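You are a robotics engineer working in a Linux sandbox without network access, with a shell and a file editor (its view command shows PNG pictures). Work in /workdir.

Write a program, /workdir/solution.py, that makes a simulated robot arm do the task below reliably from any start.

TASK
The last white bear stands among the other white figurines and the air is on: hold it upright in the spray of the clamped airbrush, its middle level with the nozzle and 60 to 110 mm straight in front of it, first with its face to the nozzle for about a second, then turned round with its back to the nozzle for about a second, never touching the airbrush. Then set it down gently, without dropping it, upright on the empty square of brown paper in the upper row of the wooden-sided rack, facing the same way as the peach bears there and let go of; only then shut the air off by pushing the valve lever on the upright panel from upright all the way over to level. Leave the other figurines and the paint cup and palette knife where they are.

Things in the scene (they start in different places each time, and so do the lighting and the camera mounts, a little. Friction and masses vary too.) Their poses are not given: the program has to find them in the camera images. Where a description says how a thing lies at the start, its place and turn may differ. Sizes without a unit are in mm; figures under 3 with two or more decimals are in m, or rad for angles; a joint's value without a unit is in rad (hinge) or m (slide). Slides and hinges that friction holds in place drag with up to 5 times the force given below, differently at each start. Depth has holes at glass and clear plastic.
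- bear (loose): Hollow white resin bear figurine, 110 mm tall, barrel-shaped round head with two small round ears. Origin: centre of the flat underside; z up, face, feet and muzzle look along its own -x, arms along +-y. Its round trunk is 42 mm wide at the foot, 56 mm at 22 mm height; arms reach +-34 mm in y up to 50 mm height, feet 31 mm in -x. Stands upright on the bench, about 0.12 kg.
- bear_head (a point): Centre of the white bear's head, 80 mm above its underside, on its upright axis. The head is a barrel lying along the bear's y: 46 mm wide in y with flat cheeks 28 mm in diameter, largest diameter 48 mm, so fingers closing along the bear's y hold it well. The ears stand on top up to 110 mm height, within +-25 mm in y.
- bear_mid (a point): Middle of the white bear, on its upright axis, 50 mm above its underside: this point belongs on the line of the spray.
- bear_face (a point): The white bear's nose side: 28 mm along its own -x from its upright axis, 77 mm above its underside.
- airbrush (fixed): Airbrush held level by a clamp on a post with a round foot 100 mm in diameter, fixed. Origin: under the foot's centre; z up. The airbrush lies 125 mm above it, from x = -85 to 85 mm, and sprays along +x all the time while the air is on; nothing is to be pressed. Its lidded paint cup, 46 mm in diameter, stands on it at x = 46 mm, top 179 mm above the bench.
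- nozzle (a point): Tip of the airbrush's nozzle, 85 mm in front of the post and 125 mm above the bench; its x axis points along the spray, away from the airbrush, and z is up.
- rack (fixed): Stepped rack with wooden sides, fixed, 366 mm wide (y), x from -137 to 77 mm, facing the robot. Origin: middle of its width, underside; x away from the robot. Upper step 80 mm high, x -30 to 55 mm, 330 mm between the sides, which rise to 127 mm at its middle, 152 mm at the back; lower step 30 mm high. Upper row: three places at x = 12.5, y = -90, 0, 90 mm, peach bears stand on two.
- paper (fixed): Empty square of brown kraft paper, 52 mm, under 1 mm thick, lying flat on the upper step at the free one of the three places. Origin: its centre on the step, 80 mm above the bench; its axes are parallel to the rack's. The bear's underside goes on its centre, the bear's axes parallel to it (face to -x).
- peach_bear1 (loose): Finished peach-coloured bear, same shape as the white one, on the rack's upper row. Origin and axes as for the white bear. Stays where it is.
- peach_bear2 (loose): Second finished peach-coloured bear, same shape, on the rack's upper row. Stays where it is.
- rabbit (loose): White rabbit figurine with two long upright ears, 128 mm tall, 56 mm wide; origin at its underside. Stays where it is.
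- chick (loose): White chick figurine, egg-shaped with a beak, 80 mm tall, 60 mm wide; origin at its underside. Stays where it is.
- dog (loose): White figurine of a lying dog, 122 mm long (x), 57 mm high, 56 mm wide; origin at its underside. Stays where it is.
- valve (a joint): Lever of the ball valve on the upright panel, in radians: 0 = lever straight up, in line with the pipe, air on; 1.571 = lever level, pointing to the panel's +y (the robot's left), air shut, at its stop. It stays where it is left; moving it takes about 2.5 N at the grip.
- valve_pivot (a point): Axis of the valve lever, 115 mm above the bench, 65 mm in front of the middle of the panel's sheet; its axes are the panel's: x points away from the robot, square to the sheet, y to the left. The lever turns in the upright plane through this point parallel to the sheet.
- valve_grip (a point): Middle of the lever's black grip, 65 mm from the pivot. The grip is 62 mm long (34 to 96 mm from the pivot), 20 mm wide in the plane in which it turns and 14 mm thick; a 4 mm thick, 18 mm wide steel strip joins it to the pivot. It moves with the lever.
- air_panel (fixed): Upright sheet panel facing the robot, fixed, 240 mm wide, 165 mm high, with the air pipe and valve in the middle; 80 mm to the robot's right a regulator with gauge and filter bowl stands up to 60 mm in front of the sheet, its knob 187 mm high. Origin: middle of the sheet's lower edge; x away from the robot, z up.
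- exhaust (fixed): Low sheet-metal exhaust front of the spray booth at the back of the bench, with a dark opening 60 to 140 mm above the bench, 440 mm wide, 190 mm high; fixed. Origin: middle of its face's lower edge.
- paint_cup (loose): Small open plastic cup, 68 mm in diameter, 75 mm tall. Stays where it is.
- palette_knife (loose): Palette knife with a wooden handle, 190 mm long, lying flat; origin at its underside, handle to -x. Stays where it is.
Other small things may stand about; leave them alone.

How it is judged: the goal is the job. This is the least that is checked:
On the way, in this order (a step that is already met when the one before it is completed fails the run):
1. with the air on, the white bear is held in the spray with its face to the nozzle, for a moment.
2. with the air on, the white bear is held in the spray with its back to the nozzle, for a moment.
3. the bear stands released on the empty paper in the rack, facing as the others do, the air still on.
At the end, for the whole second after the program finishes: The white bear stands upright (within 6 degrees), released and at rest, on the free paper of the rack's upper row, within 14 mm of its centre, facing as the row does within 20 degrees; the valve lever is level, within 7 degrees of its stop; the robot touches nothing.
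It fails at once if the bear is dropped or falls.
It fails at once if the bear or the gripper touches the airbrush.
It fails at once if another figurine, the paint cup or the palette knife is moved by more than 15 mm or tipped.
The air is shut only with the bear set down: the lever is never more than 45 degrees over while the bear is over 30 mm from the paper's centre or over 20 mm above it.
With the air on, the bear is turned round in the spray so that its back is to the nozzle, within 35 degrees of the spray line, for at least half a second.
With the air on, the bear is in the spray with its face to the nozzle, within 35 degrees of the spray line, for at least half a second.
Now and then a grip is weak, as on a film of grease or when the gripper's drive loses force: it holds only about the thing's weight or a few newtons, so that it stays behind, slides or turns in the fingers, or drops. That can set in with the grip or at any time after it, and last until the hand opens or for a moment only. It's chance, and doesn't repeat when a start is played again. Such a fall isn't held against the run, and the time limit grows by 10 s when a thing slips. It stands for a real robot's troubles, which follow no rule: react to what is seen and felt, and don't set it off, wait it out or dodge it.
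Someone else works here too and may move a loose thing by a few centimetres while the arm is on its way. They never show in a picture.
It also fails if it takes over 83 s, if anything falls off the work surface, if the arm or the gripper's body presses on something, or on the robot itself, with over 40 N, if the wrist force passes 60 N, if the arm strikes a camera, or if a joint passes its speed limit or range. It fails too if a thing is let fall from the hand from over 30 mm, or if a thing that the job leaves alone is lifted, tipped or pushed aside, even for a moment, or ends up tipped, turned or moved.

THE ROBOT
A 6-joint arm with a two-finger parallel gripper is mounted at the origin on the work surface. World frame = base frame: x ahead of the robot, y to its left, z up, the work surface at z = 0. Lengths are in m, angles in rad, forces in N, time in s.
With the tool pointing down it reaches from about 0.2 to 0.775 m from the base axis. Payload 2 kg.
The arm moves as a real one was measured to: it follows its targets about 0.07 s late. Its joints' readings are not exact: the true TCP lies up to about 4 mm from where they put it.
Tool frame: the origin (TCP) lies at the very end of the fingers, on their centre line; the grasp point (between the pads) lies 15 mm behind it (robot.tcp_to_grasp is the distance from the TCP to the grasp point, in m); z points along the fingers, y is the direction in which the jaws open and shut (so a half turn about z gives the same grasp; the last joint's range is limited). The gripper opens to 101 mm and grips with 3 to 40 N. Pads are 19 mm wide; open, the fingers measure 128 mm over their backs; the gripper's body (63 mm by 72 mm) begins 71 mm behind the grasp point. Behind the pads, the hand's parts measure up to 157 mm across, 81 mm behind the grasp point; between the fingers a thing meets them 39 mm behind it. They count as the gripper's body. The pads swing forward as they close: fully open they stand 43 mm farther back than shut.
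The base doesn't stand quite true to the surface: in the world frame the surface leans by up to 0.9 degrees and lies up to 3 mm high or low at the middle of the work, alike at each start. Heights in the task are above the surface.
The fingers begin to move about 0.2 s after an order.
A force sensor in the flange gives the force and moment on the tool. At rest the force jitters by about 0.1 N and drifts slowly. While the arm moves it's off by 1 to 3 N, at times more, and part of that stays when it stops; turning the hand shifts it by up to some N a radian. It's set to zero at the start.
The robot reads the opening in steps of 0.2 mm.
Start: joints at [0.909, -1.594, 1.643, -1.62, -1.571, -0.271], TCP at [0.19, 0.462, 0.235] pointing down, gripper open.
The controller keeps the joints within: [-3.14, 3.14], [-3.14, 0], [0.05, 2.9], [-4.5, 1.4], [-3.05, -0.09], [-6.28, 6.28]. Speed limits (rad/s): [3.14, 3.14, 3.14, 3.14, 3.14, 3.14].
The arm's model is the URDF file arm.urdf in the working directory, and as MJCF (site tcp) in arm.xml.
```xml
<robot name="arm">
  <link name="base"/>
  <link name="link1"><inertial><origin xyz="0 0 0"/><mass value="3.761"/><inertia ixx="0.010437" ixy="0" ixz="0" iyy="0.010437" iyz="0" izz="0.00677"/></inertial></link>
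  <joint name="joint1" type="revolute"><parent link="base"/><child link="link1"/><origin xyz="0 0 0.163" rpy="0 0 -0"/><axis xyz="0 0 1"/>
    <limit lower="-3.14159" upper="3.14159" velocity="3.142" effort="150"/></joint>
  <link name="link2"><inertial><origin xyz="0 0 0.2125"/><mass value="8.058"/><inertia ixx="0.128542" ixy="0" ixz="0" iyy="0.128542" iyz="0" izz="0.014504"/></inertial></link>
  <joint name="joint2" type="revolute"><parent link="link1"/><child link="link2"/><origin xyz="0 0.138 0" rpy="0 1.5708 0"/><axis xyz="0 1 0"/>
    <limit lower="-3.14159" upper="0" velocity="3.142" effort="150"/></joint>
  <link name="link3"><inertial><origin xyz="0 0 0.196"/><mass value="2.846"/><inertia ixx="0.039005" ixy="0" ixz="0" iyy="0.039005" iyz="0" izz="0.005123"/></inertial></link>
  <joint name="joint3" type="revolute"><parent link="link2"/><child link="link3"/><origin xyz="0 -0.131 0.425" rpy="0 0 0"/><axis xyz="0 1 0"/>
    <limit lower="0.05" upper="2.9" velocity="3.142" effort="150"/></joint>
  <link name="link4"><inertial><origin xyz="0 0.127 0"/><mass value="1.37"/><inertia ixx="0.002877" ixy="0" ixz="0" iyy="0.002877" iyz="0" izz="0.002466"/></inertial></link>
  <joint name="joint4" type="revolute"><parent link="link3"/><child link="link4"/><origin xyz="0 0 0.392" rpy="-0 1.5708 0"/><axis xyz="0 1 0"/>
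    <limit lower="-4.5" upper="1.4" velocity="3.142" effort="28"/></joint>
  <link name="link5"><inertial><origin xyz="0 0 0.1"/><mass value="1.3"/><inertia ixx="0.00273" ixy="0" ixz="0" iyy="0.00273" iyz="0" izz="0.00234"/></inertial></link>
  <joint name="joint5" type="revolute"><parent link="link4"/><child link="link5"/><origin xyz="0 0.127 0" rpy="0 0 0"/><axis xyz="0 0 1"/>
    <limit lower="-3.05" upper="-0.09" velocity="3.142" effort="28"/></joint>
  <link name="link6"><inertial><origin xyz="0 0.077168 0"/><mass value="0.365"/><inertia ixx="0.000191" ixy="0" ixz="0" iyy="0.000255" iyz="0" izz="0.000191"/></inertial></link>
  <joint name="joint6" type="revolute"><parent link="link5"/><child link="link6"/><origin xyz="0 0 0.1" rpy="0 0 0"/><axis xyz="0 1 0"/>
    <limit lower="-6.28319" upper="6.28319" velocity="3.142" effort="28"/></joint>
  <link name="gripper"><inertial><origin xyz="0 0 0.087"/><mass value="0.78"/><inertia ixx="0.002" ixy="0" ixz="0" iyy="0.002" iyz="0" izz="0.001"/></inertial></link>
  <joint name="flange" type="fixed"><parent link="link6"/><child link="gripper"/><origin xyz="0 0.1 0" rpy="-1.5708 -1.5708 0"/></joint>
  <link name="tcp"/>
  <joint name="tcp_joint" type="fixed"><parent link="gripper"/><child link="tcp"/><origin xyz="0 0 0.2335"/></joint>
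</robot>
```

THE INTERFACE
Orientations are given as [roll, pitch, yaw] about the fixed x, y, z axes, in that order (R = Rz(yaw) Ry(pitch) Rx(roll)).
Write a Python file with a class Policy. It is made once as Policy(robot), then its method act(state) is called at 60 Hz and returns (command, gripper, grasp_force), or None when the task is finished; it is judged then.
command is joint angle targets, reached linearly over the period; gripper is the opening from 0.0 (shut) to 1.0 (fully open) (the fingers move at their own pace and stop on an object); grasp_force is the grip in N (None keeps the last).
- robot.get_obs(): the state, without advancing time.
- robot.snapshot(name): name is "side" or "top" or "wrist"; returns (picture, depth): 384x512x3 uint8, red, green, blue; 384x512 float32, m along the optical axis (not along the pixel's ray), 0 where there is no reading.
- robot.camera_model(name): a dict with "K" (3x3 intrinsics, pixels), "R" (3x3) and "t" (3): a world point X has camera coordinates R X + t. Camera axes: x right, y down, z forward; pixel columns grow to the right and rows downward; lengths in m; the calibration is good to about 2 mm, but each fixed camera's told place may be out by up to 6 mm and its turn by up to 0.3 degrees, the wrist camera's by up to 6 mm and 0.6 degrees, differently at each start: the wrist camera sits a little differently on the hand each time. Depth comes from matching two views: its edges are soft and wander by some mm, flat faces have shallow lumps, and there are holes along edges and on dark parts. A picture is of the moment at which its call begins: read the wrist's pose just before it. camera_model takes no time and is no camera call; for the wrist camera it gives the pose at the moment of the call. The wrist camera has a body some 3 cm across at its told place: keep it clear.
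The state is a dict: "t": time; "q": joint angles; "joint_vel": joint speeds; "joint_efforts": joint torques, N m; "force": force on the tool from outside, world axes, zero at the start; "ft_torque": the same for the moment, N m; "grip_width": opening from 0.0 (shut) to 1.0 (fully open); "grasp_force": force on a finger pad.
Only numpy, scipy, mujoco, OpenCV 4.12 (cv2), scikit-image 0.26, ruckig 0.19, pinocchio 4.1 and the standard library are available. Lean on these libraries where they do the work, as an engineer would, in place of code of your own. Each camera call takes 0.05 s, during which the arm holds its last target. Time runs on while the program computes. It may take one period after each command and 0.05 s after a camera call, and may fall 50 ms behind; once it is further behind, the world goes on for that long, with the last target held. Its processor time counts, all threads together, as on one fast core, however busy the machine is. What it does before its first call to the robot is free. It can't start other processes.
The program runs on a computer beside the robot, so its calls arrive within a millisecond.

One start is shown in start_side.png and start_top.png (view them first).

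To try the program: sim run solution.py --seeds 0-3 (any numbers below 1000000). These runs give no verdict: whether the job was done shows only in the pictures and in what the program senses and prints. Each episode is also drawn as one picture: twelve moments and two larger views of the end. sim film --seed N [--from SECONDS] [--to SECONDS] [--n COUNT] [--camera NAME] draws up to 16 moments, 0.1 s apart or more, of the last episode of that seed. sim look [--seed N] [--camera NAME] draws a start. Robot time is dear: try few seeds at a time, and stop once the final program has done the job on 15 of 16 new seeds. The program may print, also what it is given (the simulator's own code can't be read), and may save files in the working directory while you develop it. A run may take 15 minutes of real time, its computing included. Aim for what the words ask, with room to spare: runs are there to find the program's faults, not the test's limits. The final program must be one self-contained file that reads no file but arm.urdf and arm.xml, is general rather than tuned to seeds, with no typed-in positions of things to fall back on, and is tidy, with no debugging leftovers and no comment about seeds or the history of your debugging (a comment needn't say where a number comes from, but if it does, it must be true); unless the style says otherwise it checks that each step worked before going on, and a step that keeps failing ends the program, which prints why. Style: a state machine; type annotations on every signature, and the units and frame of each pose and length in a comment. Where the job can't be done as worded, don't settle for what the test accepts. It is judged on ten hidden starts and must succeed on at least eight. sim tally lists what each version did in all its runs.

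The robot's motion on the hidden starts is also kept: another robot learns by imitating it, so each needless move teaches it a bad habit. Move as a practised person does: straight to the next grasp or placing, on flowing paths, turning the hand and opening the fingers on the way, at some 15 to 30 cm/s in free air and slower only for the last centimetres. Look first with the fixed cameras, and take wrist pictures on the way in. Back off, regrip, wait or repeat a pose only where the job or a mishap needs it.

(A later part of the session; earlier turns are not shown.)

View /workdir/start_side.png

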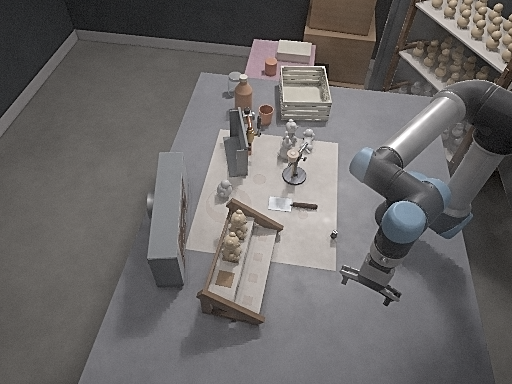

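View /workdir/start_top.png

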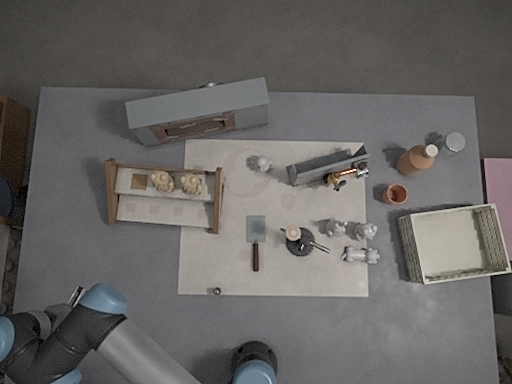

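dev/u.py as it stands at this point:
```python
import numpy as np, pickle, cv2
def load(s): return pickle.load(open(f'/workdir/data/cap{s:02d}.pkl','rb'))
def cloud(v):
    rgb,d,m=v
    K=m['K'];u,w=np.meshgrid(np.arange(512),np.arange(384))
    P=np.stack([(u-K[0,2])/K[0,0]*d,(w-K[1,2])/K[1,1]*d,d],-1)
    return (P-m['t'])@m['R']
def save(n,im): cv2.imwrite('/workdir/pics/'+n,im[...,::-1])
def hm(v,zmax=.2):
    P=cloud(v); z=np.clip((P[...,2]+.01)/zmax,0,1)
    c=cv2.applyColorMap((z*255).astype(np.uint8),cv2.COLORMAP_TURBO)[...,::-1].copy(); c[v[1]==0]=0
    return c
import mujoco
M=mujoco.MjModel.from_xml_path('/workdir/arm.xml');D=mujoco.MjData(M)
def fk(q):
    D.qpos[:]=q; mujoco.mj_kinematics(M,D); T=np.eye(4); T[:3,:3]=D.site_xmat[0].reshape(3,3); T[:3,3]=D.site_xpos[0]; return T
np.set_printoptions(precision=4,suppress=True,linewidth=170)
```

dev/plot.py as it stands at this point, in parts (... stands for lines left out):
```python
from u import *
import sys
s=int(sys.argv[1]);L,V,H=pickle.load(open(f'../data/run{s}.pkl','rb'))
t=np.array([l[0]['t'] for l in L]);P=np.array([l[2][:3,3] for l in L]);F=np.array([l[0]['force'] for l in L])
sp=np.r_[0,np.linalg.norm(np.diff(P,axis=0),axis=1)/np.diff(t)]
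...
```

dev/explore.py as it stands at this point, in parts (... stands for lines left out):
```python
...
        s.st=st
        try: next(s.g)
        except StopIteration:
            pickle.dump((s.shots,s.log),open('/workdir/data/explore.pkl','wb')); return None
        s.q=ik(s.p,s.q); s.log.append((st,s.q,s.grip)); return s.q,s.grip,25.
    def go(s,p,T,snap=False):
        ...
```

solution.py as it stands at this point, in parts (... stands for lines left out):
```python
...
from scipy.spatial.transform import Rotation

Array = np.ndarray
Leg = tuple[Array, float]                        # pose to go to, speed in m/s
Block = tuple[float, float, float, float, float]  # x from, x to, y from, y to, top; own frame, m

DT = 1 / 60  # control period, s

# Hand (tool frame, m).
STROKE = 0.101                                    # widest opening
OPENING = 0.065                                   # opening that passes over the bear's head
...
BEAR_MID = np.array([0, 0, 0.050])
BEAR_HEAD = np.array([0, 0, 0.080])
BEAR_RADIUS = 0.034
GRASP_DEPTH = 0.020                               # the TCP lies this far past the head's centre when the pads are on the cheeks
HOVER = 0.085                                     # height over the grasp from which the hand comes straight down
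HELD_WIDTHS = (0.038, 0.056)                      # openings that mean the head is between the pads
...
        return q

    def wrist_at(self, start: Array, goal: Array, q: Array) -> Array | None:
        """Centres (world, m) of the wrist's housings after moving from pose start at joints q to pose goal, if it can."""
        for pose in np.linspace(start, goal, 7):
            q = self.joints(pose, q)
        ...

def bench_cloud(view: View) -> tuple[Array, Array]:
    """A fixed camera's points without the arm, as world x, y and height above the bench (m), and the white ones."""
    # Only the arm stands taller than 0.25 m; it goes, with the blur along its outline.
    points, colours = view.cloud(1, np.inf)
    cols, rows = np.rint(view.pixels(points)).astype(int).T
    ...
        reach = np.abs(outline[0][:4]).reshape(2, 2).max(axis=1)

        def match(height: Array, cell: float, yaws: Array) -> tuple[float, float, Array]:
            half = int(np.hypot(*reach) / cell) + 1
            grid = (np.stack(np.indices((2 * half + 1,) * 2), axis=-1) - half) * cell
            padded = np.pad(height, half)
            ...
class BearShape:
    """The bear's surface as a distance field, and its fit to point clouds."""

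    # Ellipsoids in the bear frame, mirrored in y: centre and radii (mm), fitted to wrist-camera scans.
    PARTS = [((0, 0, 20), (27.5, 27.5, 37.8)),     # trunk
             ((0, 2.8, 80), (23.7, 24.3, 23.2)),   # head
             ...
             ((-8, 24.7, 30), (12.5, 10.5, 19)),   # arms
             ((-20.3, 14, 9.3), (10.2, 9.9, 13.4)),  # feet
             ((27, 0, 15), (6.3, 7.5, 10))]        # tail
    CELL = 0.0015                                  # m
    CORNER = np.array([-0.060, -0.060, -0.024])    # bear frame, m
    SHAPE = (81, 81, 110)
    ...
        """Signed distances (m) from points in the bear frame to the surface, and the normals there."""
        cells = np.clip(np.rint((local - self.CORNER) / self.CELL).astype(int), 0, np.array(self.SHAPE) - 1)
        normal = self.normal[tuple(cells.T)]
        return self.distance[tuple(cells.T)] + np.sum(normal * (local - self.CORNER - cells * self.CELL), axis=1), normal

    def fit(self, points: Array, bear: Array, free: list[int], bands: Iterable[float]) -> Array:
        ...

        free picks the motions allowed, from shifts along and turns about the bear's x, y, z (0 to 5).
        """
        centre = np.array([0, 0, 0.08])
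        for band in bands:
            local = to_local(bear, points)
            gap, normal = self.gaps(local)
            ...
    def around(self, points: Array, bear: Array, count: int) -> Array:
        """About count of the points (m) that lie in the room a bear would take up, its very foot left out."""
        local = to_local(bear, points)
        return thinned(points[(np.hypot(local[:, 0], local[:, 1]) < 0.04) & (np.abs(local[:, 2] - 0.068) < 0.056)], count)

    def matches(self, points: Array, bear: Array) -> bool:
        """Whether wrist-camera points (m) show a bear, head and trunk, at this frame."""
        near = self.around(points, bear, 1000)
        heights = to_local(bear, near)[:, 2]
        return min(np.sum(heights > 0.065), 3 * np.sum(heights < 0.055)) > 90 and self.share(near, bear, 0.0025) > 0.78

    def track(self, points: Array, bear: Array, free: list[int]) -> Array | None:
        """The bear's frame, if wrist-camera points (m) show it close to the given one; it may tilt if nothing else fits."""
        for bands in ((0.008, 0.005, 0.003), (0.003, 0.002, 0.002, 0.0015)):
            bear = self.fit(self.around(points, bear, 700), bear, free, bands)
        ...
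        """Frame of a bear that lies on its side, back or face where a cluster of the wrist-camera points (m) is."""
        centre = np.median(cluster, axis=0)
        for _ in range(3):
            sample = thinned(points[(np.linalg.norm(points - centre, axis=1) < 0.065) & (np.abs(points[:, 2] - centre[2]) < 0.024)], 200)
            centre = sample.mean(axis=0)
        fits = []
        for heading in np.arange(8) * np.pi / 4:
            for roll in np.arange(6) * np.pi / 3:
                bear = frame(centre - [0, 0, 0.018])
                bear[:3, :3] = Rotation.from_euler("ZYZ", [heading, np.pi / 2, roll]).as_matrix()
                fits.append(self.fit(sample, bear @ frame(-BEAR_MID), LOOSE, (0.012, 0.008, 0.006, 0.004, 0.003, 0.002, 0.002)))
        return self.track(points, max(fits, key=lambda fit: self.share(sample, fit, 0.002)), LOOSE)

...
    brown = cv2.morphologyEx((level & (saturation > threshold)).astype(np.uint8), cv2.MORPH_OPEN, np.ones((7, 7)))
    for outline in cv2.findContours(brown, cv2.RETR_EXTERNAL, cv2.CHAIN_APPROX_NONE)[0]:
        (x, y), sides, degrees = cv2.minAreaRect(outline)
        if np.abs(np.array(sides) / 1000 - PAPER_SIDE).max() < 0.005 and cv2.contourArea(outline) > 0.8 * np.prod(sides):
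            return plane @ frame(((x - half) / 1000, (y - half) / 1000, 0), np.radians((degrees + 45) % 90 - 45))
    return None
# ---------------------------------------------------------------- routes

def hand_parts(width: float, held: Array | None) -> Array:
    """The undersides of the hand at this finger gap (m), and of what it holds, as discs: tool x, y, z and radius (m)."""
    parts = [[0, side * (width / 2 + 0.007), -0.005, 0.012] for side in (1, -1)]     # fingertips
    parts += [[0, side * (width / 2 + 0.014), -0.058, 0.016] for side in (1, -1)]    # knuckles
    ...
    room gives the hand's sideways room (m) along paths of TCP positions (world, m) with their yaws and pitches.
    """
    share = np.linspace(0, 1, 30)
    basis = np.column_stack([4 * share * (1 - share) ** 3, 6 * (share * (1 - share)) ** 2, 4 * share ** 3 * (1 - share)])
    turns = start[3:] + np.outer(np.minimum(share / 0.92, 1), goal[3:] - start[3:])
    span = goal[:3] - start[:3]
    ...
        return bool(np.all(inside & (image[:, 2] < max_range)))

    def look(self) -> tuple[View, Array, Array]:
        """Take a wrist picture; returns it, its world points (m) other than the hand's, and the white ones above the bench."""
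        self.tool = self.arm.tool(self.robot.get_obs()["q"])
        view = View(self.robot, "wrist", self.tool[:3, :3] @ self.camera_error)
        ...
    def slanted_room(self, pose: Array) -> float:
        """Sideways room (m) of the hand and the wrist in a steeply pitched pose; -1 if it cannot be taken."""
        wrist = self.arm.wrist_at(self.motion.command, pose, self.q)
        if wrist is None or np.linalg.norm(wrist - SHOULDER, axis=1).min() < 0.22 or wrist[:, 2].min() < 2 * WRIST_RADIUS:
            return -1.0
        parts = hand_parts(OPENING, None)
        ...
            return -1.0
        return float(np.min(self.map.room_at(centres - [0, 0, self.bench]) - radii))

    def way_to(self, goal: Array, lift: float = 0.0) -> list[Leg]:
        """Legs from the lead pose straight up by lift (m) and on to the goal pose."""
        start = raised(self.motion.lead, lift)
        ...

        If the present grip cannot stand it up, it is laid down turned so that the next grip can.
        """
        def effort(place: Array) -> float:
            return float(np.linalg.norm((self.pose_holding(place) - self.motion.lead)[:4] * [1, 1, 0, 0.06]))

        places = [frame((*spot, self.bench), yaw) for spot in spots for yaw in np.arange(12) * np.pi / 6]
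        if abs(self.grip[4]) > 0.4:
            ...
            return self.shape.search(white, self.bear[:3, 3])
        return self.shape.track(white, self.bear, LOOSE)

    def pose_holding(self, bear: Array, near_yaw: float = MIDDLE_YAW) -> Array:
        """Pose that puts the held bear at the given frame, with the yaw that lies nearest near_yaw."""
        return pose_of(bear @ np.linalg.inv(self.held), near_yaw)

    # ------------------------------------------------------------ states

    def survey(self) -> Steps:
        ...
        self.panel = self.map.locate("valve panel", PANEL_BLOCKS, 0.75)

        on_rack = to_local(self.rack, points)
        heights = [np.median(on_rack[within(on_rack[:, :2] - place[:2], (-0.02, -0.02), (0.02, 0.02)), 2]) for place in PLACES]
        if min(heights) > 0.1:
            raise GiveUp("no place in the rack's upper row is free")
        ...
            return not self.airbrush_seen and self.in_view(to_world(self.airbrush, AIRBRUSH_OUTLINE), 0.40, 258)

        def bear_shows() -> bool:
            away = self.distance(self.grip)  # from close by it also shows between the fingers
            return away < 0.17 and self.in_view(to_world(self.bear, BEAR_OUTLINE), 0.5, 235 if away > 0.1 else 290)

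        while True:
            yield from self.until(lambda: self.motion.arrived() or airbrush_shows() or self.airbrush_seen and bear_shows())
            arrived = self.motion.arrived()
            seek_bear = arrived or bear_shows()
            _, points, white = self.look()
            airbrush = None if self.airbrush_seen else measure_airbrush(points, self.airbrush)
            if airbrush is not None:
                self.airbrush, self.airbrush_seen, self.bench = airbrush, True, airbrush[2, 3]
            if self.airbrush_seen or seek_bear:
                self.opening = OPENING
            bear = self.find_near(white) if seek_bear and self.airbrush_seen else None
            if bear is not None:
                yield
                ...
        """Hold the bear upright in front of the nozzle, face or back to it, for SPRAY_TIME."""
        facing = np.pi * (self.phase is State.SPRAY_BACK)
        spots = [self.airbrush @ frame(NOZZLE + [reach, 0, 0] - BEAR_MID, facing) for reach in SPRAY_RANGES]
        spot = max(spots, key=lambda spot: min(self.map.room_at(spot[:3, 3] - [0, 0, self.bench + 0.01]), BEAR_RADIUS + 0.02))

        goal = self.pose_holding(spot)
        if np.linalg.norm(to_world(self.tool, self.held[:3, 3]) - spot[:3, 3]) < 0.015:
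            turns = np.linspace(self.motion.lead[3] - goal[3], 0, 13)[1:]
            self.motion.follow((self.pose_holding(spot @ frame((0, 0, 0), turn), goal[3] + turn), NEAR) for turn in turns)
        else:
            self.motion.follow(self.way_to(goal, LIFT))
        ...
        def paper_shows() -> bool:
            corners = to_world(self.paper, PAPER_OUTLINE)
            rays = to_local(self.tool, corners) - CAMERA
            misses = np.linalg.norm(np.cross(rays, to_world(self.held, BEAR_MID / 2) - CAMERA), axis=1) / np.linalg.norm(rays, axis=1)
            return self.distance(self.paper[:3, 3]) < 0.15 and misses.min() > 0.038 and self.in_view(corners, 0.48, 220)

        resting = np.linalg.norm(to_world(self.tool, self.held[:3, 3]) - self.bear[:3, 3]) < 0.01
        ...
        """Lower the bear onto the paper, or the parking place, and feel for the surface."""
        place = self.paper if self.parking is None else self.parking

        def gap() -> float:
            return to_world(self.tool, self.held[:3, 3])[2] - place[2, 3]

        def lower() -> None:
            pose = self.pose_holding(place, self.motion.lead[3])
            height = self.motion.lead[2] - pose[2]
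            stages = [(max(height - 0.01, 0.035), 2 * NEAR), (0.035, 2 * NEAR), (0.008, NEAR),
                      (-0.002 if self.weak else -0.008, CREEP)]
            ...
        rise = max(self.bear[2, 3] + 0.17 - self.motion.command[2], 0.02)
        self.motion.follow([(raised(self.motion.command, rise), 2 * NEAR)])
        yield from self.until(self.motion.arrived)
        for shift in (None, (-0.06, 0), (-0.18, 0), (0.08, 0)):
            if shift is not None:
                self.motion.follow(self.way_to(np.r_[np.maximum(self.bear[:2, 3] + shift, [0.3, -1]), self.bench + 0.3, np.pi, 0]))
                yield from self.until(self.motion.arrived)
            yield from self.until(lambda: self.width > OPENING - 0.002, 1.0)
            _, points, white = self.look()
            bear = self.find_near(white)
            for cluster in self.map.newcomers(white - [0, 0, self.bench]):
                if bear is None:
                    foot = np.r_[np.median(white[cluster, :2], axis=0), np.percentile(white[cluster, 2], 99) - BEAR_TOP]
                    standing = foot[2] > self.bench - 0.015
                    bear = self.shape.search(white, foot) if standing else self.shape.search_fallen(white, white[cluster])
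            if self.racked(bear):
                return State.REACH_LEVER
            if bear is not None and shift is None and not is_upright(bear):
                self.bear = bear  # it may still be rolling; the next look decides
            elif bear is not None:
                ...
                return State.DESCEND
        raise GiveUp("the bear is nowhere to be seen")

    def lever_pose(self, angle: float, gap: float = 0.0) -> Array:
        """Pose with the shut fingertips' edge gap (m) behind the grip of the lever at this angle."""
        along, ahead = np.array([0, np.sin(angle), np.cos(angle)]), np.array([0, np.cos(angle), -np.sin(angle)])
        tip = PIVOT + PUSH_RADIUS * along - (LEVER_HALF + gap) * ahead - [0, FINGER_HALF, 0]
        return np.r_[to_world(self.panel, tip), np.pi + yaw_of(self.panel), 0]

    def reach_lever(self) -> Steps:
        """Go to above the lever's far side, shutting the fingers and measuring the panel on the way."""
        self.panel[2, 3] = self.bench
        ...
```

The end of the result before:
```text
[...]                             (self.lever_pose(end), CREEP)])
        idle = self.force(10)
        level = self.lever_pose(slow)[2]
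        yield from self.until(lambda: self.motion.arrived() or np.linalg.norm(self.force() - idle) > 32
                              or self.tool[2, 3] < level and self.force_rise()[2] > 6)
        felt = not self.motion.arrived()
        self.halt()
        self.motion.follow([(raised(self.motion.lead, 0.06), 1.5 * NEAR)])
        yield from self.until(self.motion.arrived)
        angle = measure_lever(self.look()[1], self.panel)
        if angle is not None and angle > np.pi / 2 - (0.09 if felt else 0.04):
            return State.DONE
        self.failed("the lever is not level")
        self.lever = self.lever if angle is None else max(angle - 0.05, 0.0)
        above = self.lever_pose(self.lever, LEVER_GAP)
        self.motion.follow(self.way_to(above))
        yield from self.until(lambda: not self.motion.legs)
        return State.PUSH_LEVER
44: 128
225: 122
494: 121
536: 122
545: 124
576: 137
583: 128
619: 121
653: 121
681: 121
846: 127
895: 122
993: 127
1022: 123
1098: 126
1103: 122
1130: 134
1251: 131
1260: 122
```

```bash
cd /workdir; python - <<'E'
exec(open('dev/ed.py').read())
rep("# the TCP lies this far past the head's centre when the pads are on the cheeks","# how far the TCP lies past the head's centre in the grasp")
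rep("Leg = tuple[Array, float]                        #","Leg = tuple[Array, float]                         #")
rep('''"""Centres (world, m) of the wrist's housings after moving from pose start at joints q to pose goal, if it can."""''','''"""Centres (world, m) of the wrist's housings at pose goal, if it can be reached from pose start at joints q."""''')
rep('''        return self.distance[tuple(cells.T)] + np.sum(normal * (local - self.CORNER - cells * self.CELL), axis=1), normal''','''        offset = local - self.CORNER - cells * self.CELL
        return self.distance[tuple(cells.T)] + np.sum(normal * offset, axis=1), normal''')
rep('''        return thinned(points[(np.hypot(local[:, 0], local[:, 1]) < 0.04) & (np.abs(local[:, 2] - 0.068) < 0.056)], count)''','''        inside = (np.hypot(local[:, 0], local[:, 1]) < 0.04) & (local[:, 2] > 0.012) & (local[:, 2] < 0.124)
        return thinned(points[inside], count)''')
rep('''        return min(np.sum(heights > 0.065), 3 * np.sum(heights < 0.055)) > 90 and self''','''        return np.sum(heights > 0.065) > 90 and np.sum(heights < 0.055) > 30 and self''')
rep("show it close to the given one; it may tilt if nothing else fits.","show it near the given one; tilted only if need be.")
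rep('''            sample = thinned(points[(np.linalg.norm(points - centre, axis=1) < 0.065) & (np.abs(points[:, 2] - centre[2]) < 0.024)], 200)
''','''            offsets = points - centre
            sample = thinned(points[(np.linalg.norm(offsets, axis=1) < 0.065) & (np.abs(offsets[:, 2]) < 0.024)], 200)
''')
rep('''        fits = []
        for heading''','''        fits, bands = [], (0.012, 0.008, 0.006, 0.004, 0.003, 0.002, 0.002)
        for heading''')
rep("LOOSE, (0.012, 0.008, 0.006, 0.004, 0.003, 0.002, 0.002)))","LOOSE, bands))")
rep('''        if np.abs(np.array(sides) / 1000 - PAPER_SIDE).max() < 0.005 and cv2''','''        right_size = np.abs(np.array(sides) / 1000 - PAPER_SIDE).max() < 0.005
        if right_size and cv2''')
rep("The undersides of the hand at this finger gap (m), and of what it holds, as discs: tool x, y, z and radius (m).","Undersides of the hand at this finger gap (m), and of what it holds, as discs: tool x, y, z, radius (m).")
rep("    basis = np.column_stack([4 * share * (1 - share) ** 3, 6 * (share * (1 - share)) ** 2, 4 * share ** 3 * (1 - share)])","    rest = 1 - share\n    basis = np.column_stack([4 * share * rest ** 3, 6 * (share * rest) ** 2, 4 * share ** 3 * rest])")
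rep("Take a wrist picture; returns it, its world points (m) other than the hand's, and the white ones above the bench.","A wrist picture, its world points (m) other than the hand's, and the white ones above the bench.")
cut("        if wrist is None or np.linalg.norm(wrist - SHOULDER","    def way_to(",'''        if wrist is None or np.linalg.norm(wrist - SHOULDER, axis=1).min() < 0.22:
            return -1.0
        if wrist[:, 2].min() < 2 * WRIST_RADIUS or to_world(tool_at(pose), CAMERA)[2] < self.bench + 0.07:
            return -1.0
        parts = hand_parts(OPENING, None)
        centres = np.vstack([to_world(tool_at(pose), parts[:, :3]) - [0, 0, 0.008], wrist - [0, 0, WRIST_RADIUS]])
        radii = np.r_[parts[:, 3], [WRIST_RADIUS] * len(wrist)]
        return float(np.min(self.map.room_at(centres - [0, 0, self.bench]) - radii))

''')
rep('''        heights = [np.median(on_rack[within(on_rack[:, :2] - place[:2], (-0.02, -0.02), (0.02, 0.02)), 2]) for place in PLACES]''','''        heights = [np.median(on_rack[np.abs(on_rack - place)[:, :2].max(axis=1) < 0.02, 2]) for place in PLACES]''')
rep('''            away = self.distance(self.grip)  # from close by it also shows between the fingers
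            return away < 0.17 and self.in_view(to_world(self.bear, BEAR_OUTLINE), 0.5, 235 if away > 0.1 else 290)''','''            away = self.distance(self.grip)
            last_row = 235 if away > 0.1 else 290  # from close by it also shows between the fingers
            return self.airbrush_seen and away < 0.17 and self.in_view(to_world(self.bear, BEAR_OUTLINE), 0.5, last_row)''')
rep("airbrush_shows() or self.airbrush_seen and bear_shows())","airbrush_shows() or bear_shows())")
rep('''            arrived = self.motion.arrived()
            seek_bear = arrived or bear_shows()
            _, points''','''            arrived = self.motion.arrived()
            _, points''')
rep('''                self.airbrush, self.airbrush_seen, self.bench = airbrush, True, airbrush[2, 3]
            if self.airbrush_seen or seek_bear:
                self.opening = OPENING
            bear = self.find_near(white) if seek_bear and self.airbrush_seen else None
''','''                self.airbrush, self.airbrush_seen, self.bench = airbrush, True, airbrush[2, 3]
            self.opening = OPENING
            bear = self.find_near(white) if bear_shows() or arrived and self.airbrush_seen else None
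''')
rep('''        spot = max(spots, key=lambda spot: min(self.map.room_at(spot[:3, 3] - [0, 0, self.bench + 0.01]), BEAR_RADIUS + 0.02))
''','''        room = self.map.room_at(np.array(spots)[:, :3, 3] - [0, 0, self.bench + 0.01]) - BEAR_RADIUS
        spot = spots[np.argmax(np.minimum(room, 0.02))]
''')
rep('''            self.motion.follow((self.pose_holding(spot @ frame((0, 0, 0), turn), goal[3] + turn), NEAR) for turn in turns)''','''            poses = [self.pose_holding(spot @ frame((0, 0, 0), turn), goal[3] + turn) for turn in turns]
            self.motion.follow((pose, NEAR) for pose in poses)''')
rep('''            misses = np.linalg.norm(np.cross(rays, to_world(self.held, BEAR_MID / 2) - CAMERA), axis=1) / np.linalg.norm(rays, axis=1)
            return self.distance(self.paper[:3, 3]) < 0.15 and misses.min() > 0.038 and''','''            trunk = to_world(self.held, BEAR_MID / 2) - CAMERA
            unhidden = np.all(np.linalg.norm(np.cross(rays, trunk), axis=1) > 0.038 * np.linalg.norm(rays, axis=1))
            return self.distance(self.paper[:3, 3]) < 0.15 and unhidden and''')
rep('''                self.motion.follow(self.way_to(np.r_[np.maximum(self.bear[:2, 3] + shift, [0.3, -1]), self.bench + 0.3, np.pi, 0]))
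''','''                x, y = self.bear[:2, 3]
                self.motion.follow(self.way_to(np.array([max(x + shift, 0.3), y, self.bench + 0.3, np.pi, 0])))
''')
rep("for shift in (None, (-0.06, 0), (-0.18, 0), (0.08, 0)):","for shift in (None, -0.06, -0.18, 0.08):  # m along world x from where the bear was last")
cut("            for cluster in self.map.newcomers","            if self.racked(bear):\n                return State.REACH_LEVER\n            if bear is not None and shift",'''            bear = self.find_anywhere(white) if bear is None else bear
''')
rep("    def pose_holding(",'''    def find_anywhere(self, white: Array) -> Array | None:
        """The bear's frame, standing or fallen, among a wrist picture's white points (m) that are new to the map."""
        for mask in self.map.newcomers(white - [0, 0, self.bench]):
            cluster = white[mask]
            foot = np.r_[np.median(cluster[:, :2], axis=0), np.percentile(cluster[:, 2], 99) - BEAR_TOP]
            standing = foot[2] > self.bench - 0.015
            bear = self.shape.search(white, foot) if standing else self.shape.search_fallen(white, cluster)
            if bear is not None:
                return bear
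        return None

    def pose_holding(''')
# lever_pose belongs with the planning helpers
i=t.index("    def lever_pose(");j=t.index("    def reach_lever(");lp=t[i:j];t=t[:i]+t[j:]
rep("    # ------------------------------------------------------------ states",lp+"    # ------------------------------------------------------------ states")
cut("    # Ellipsoids in the bear frame","    CELL = 0.0015",'''    # Ellipsoids in the bear frame, mirrored in y: centre and radii (mm).
    PARTS = [((0, 0, 20), (27.5, 27.5, 37.8)),        # trunk
             ((0, 2.8, 80), (23.7, 24.3, 23.2)),      # head
             ((0, 14.9, 98.6), (10.5, 10.1, 10.6)),   # ears
             ((-20.2, 0, 75), (9.2, 8.1, 7.2)),       # muzzle
             ((-8, 24.7, 30), (12.5, 10.5, 19)),      # arms
             ((-20.3, 14, 9.3), (10.2, 9.9, 13.4)),   # feet
             ((27, 0, 15), (6.3, 7.5, 10))]           # tail
''')
rep("        centre = np.array([0, 0, 0.08])\n        for band","        centre = BEAR_HEAD\n        for band")
rep("    # Only the arm stands taller than 0.25 m; it goes, with the blur along its outline.","    # What is taller than 0.25 m is taken for the arm and goes, with the blur along its outline.")
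rep('''            half = int(np.hypot(*reach)''','''            """Least misfit on a height grid with this cell (m), its yaw, and its x, y (m) from the grid's corner."""
            half = int(np.hypot(*reach)''')
rep("        def gap() -> float:\n","        def gap() -> float:\n            \"\"\"Height (m) of the bear's underside over the place.\"\"\"\n")
rep("        def lower() -> None:\n","        def lower() -> None:\n            \"\"\"Centre the bear over the place and go down in ever slower stages (height in m, speed).\"\"\"\n")
rep("        def effort(place: Array) -> float:\n","        def effort(place: Array) -> float:\n            \"\"\"Way (m) to a frame, the hand's turn counted in.\"\"\"\n")
rep("# Hand (tool frame, m).","# Robot (m; points in the tool frame unless said otherwise).")
rep("  Pose: [x","  Points: in the world frame, unless said otherwise.\n  Pose: [x")
done()
E
awk 'length>120{print FNR": "length}' solution.py
cd dev; cat > t6.py <<'E'
import sys,os,time;sys.path.insert(0,'/workdir');os.chdir('/workdir')
from u import *
import solution as S
class R:
    def __init__(s,d): s.d=d
    def camera_model(s,n): return s.d[n][2]
    def snapshot(s,n): return s.d[n][:2]
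    def get_obs(s): return s.o
def margin(p,w,foot):
    b=p.shape.search(w,foot)
    if b is None: return None
    f=b@S.frame((0,0,0),np.pi);n=p.shape.around(w,b,350);f=p.shape.fit(n,f,S.STANDING,[.004,.003,.002,.002])
    return '%.0f: %.2f/%.2f'%(np.degrees(S.yaw_of(b)),p.shape.share(n,b,.002),p.shape.share(n,f,.002))
for s in range(15):
    d=load(s);r=R(d);p=S.Policy(r);p.act(d['state']);p.bench=.0075;p.camera_error*=0;foot=p.bear[:3,3]+[0,0,.008]
    L,V,H=pickle.load(open(f'data/run{s}.pkl','rb'));o=[];fp=[]
    for v in V:
        r.d['wrist']=(v[2],v[3],dict(K=v[4],R=v[5],t=-v[5]@v[6]));r.o=min(L,key=lambda l:abs(l[0]['t']-v[0]))[0];p.width=v[8]
        if v[1] in('REACH',): o.append(margin(p,p.look()[2],foot))
        if 'LEVER' in v[1] or v[1] in ('REACH','GRASP','DESCEND'):
            w=p.look()[2]
            for c in p.others:
                b=p.shape.search(w,c[:3,3]+[0,0,.008])
                if b is not None and np.linalg.norm(b[:2,3]-foot[:2])>.045: fp.append((v[1],b[:3,3]))
    print(s,o,'false:',fp)
    if s==0:
        X=pickle.load(open('data/explore.pkl','rb'))[0];o=[]
        for tag,st,v in X[5:13]: r.d['wrist']=v;r.o=st;p.width=.1;o.append(margin(p,p.look()[2],foot))
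        print('orbit',o)
E
python t6.py; python plot.py 1
```

View /workdir/pics/a.png

```text
0 ['-16: 0.90/0.76', '-18: 0.92/0.76'] false: [('PUSH_LEVER', array([ 0.486 , -0.3502,  0.0127]))]
orbit ['-17: 0.94/0.78', '-18: 0.93/0.80', '-17: 0.96/0.82', '-17: 0.98/0.83', '-17: 0.97/0.88', '-18: 0.97/0.89', '-17: 0.96/0.83', '-16: 0.95/0.81']
1 [None, '39: 0.91/0.75'] false: []
2 [None, '-14: 0.93/0.72'] false: []
3 ['16: 0.72/0.62', '15: 0.93/0.79'] false: []
4 ['-13: 0.92/0.74', '-14: 0.92/0.74'] false: []
5 [None, '-1: 0.93/0.76'] false: []
6 ['3: 0.88/0.70', '3: 0.92/0.74'] false: []
7 ['-5: 0.84/0.69', '-4: 0.91/0.77', '-3: 0.94/0.79'] false: []
8 [None, '27: 0.92/0.73'] false: []
9 ['-116: 0.73/0.66', '27: 0.90/0.74'] false: []
10 [None, '-9: 0.94/0.76'] false: []
11 ['-16: 0.89/0.69', '-18: 0.93/0.75'] false: []
12 ['-8: 0.92/0.80', '-8: 0.92/0.74'] false: []
13 [None, '-2: 0.89/0.71'] false: []
14 ['31: 0.80/0.66', '31: 0.85/0.67'] false: []
```

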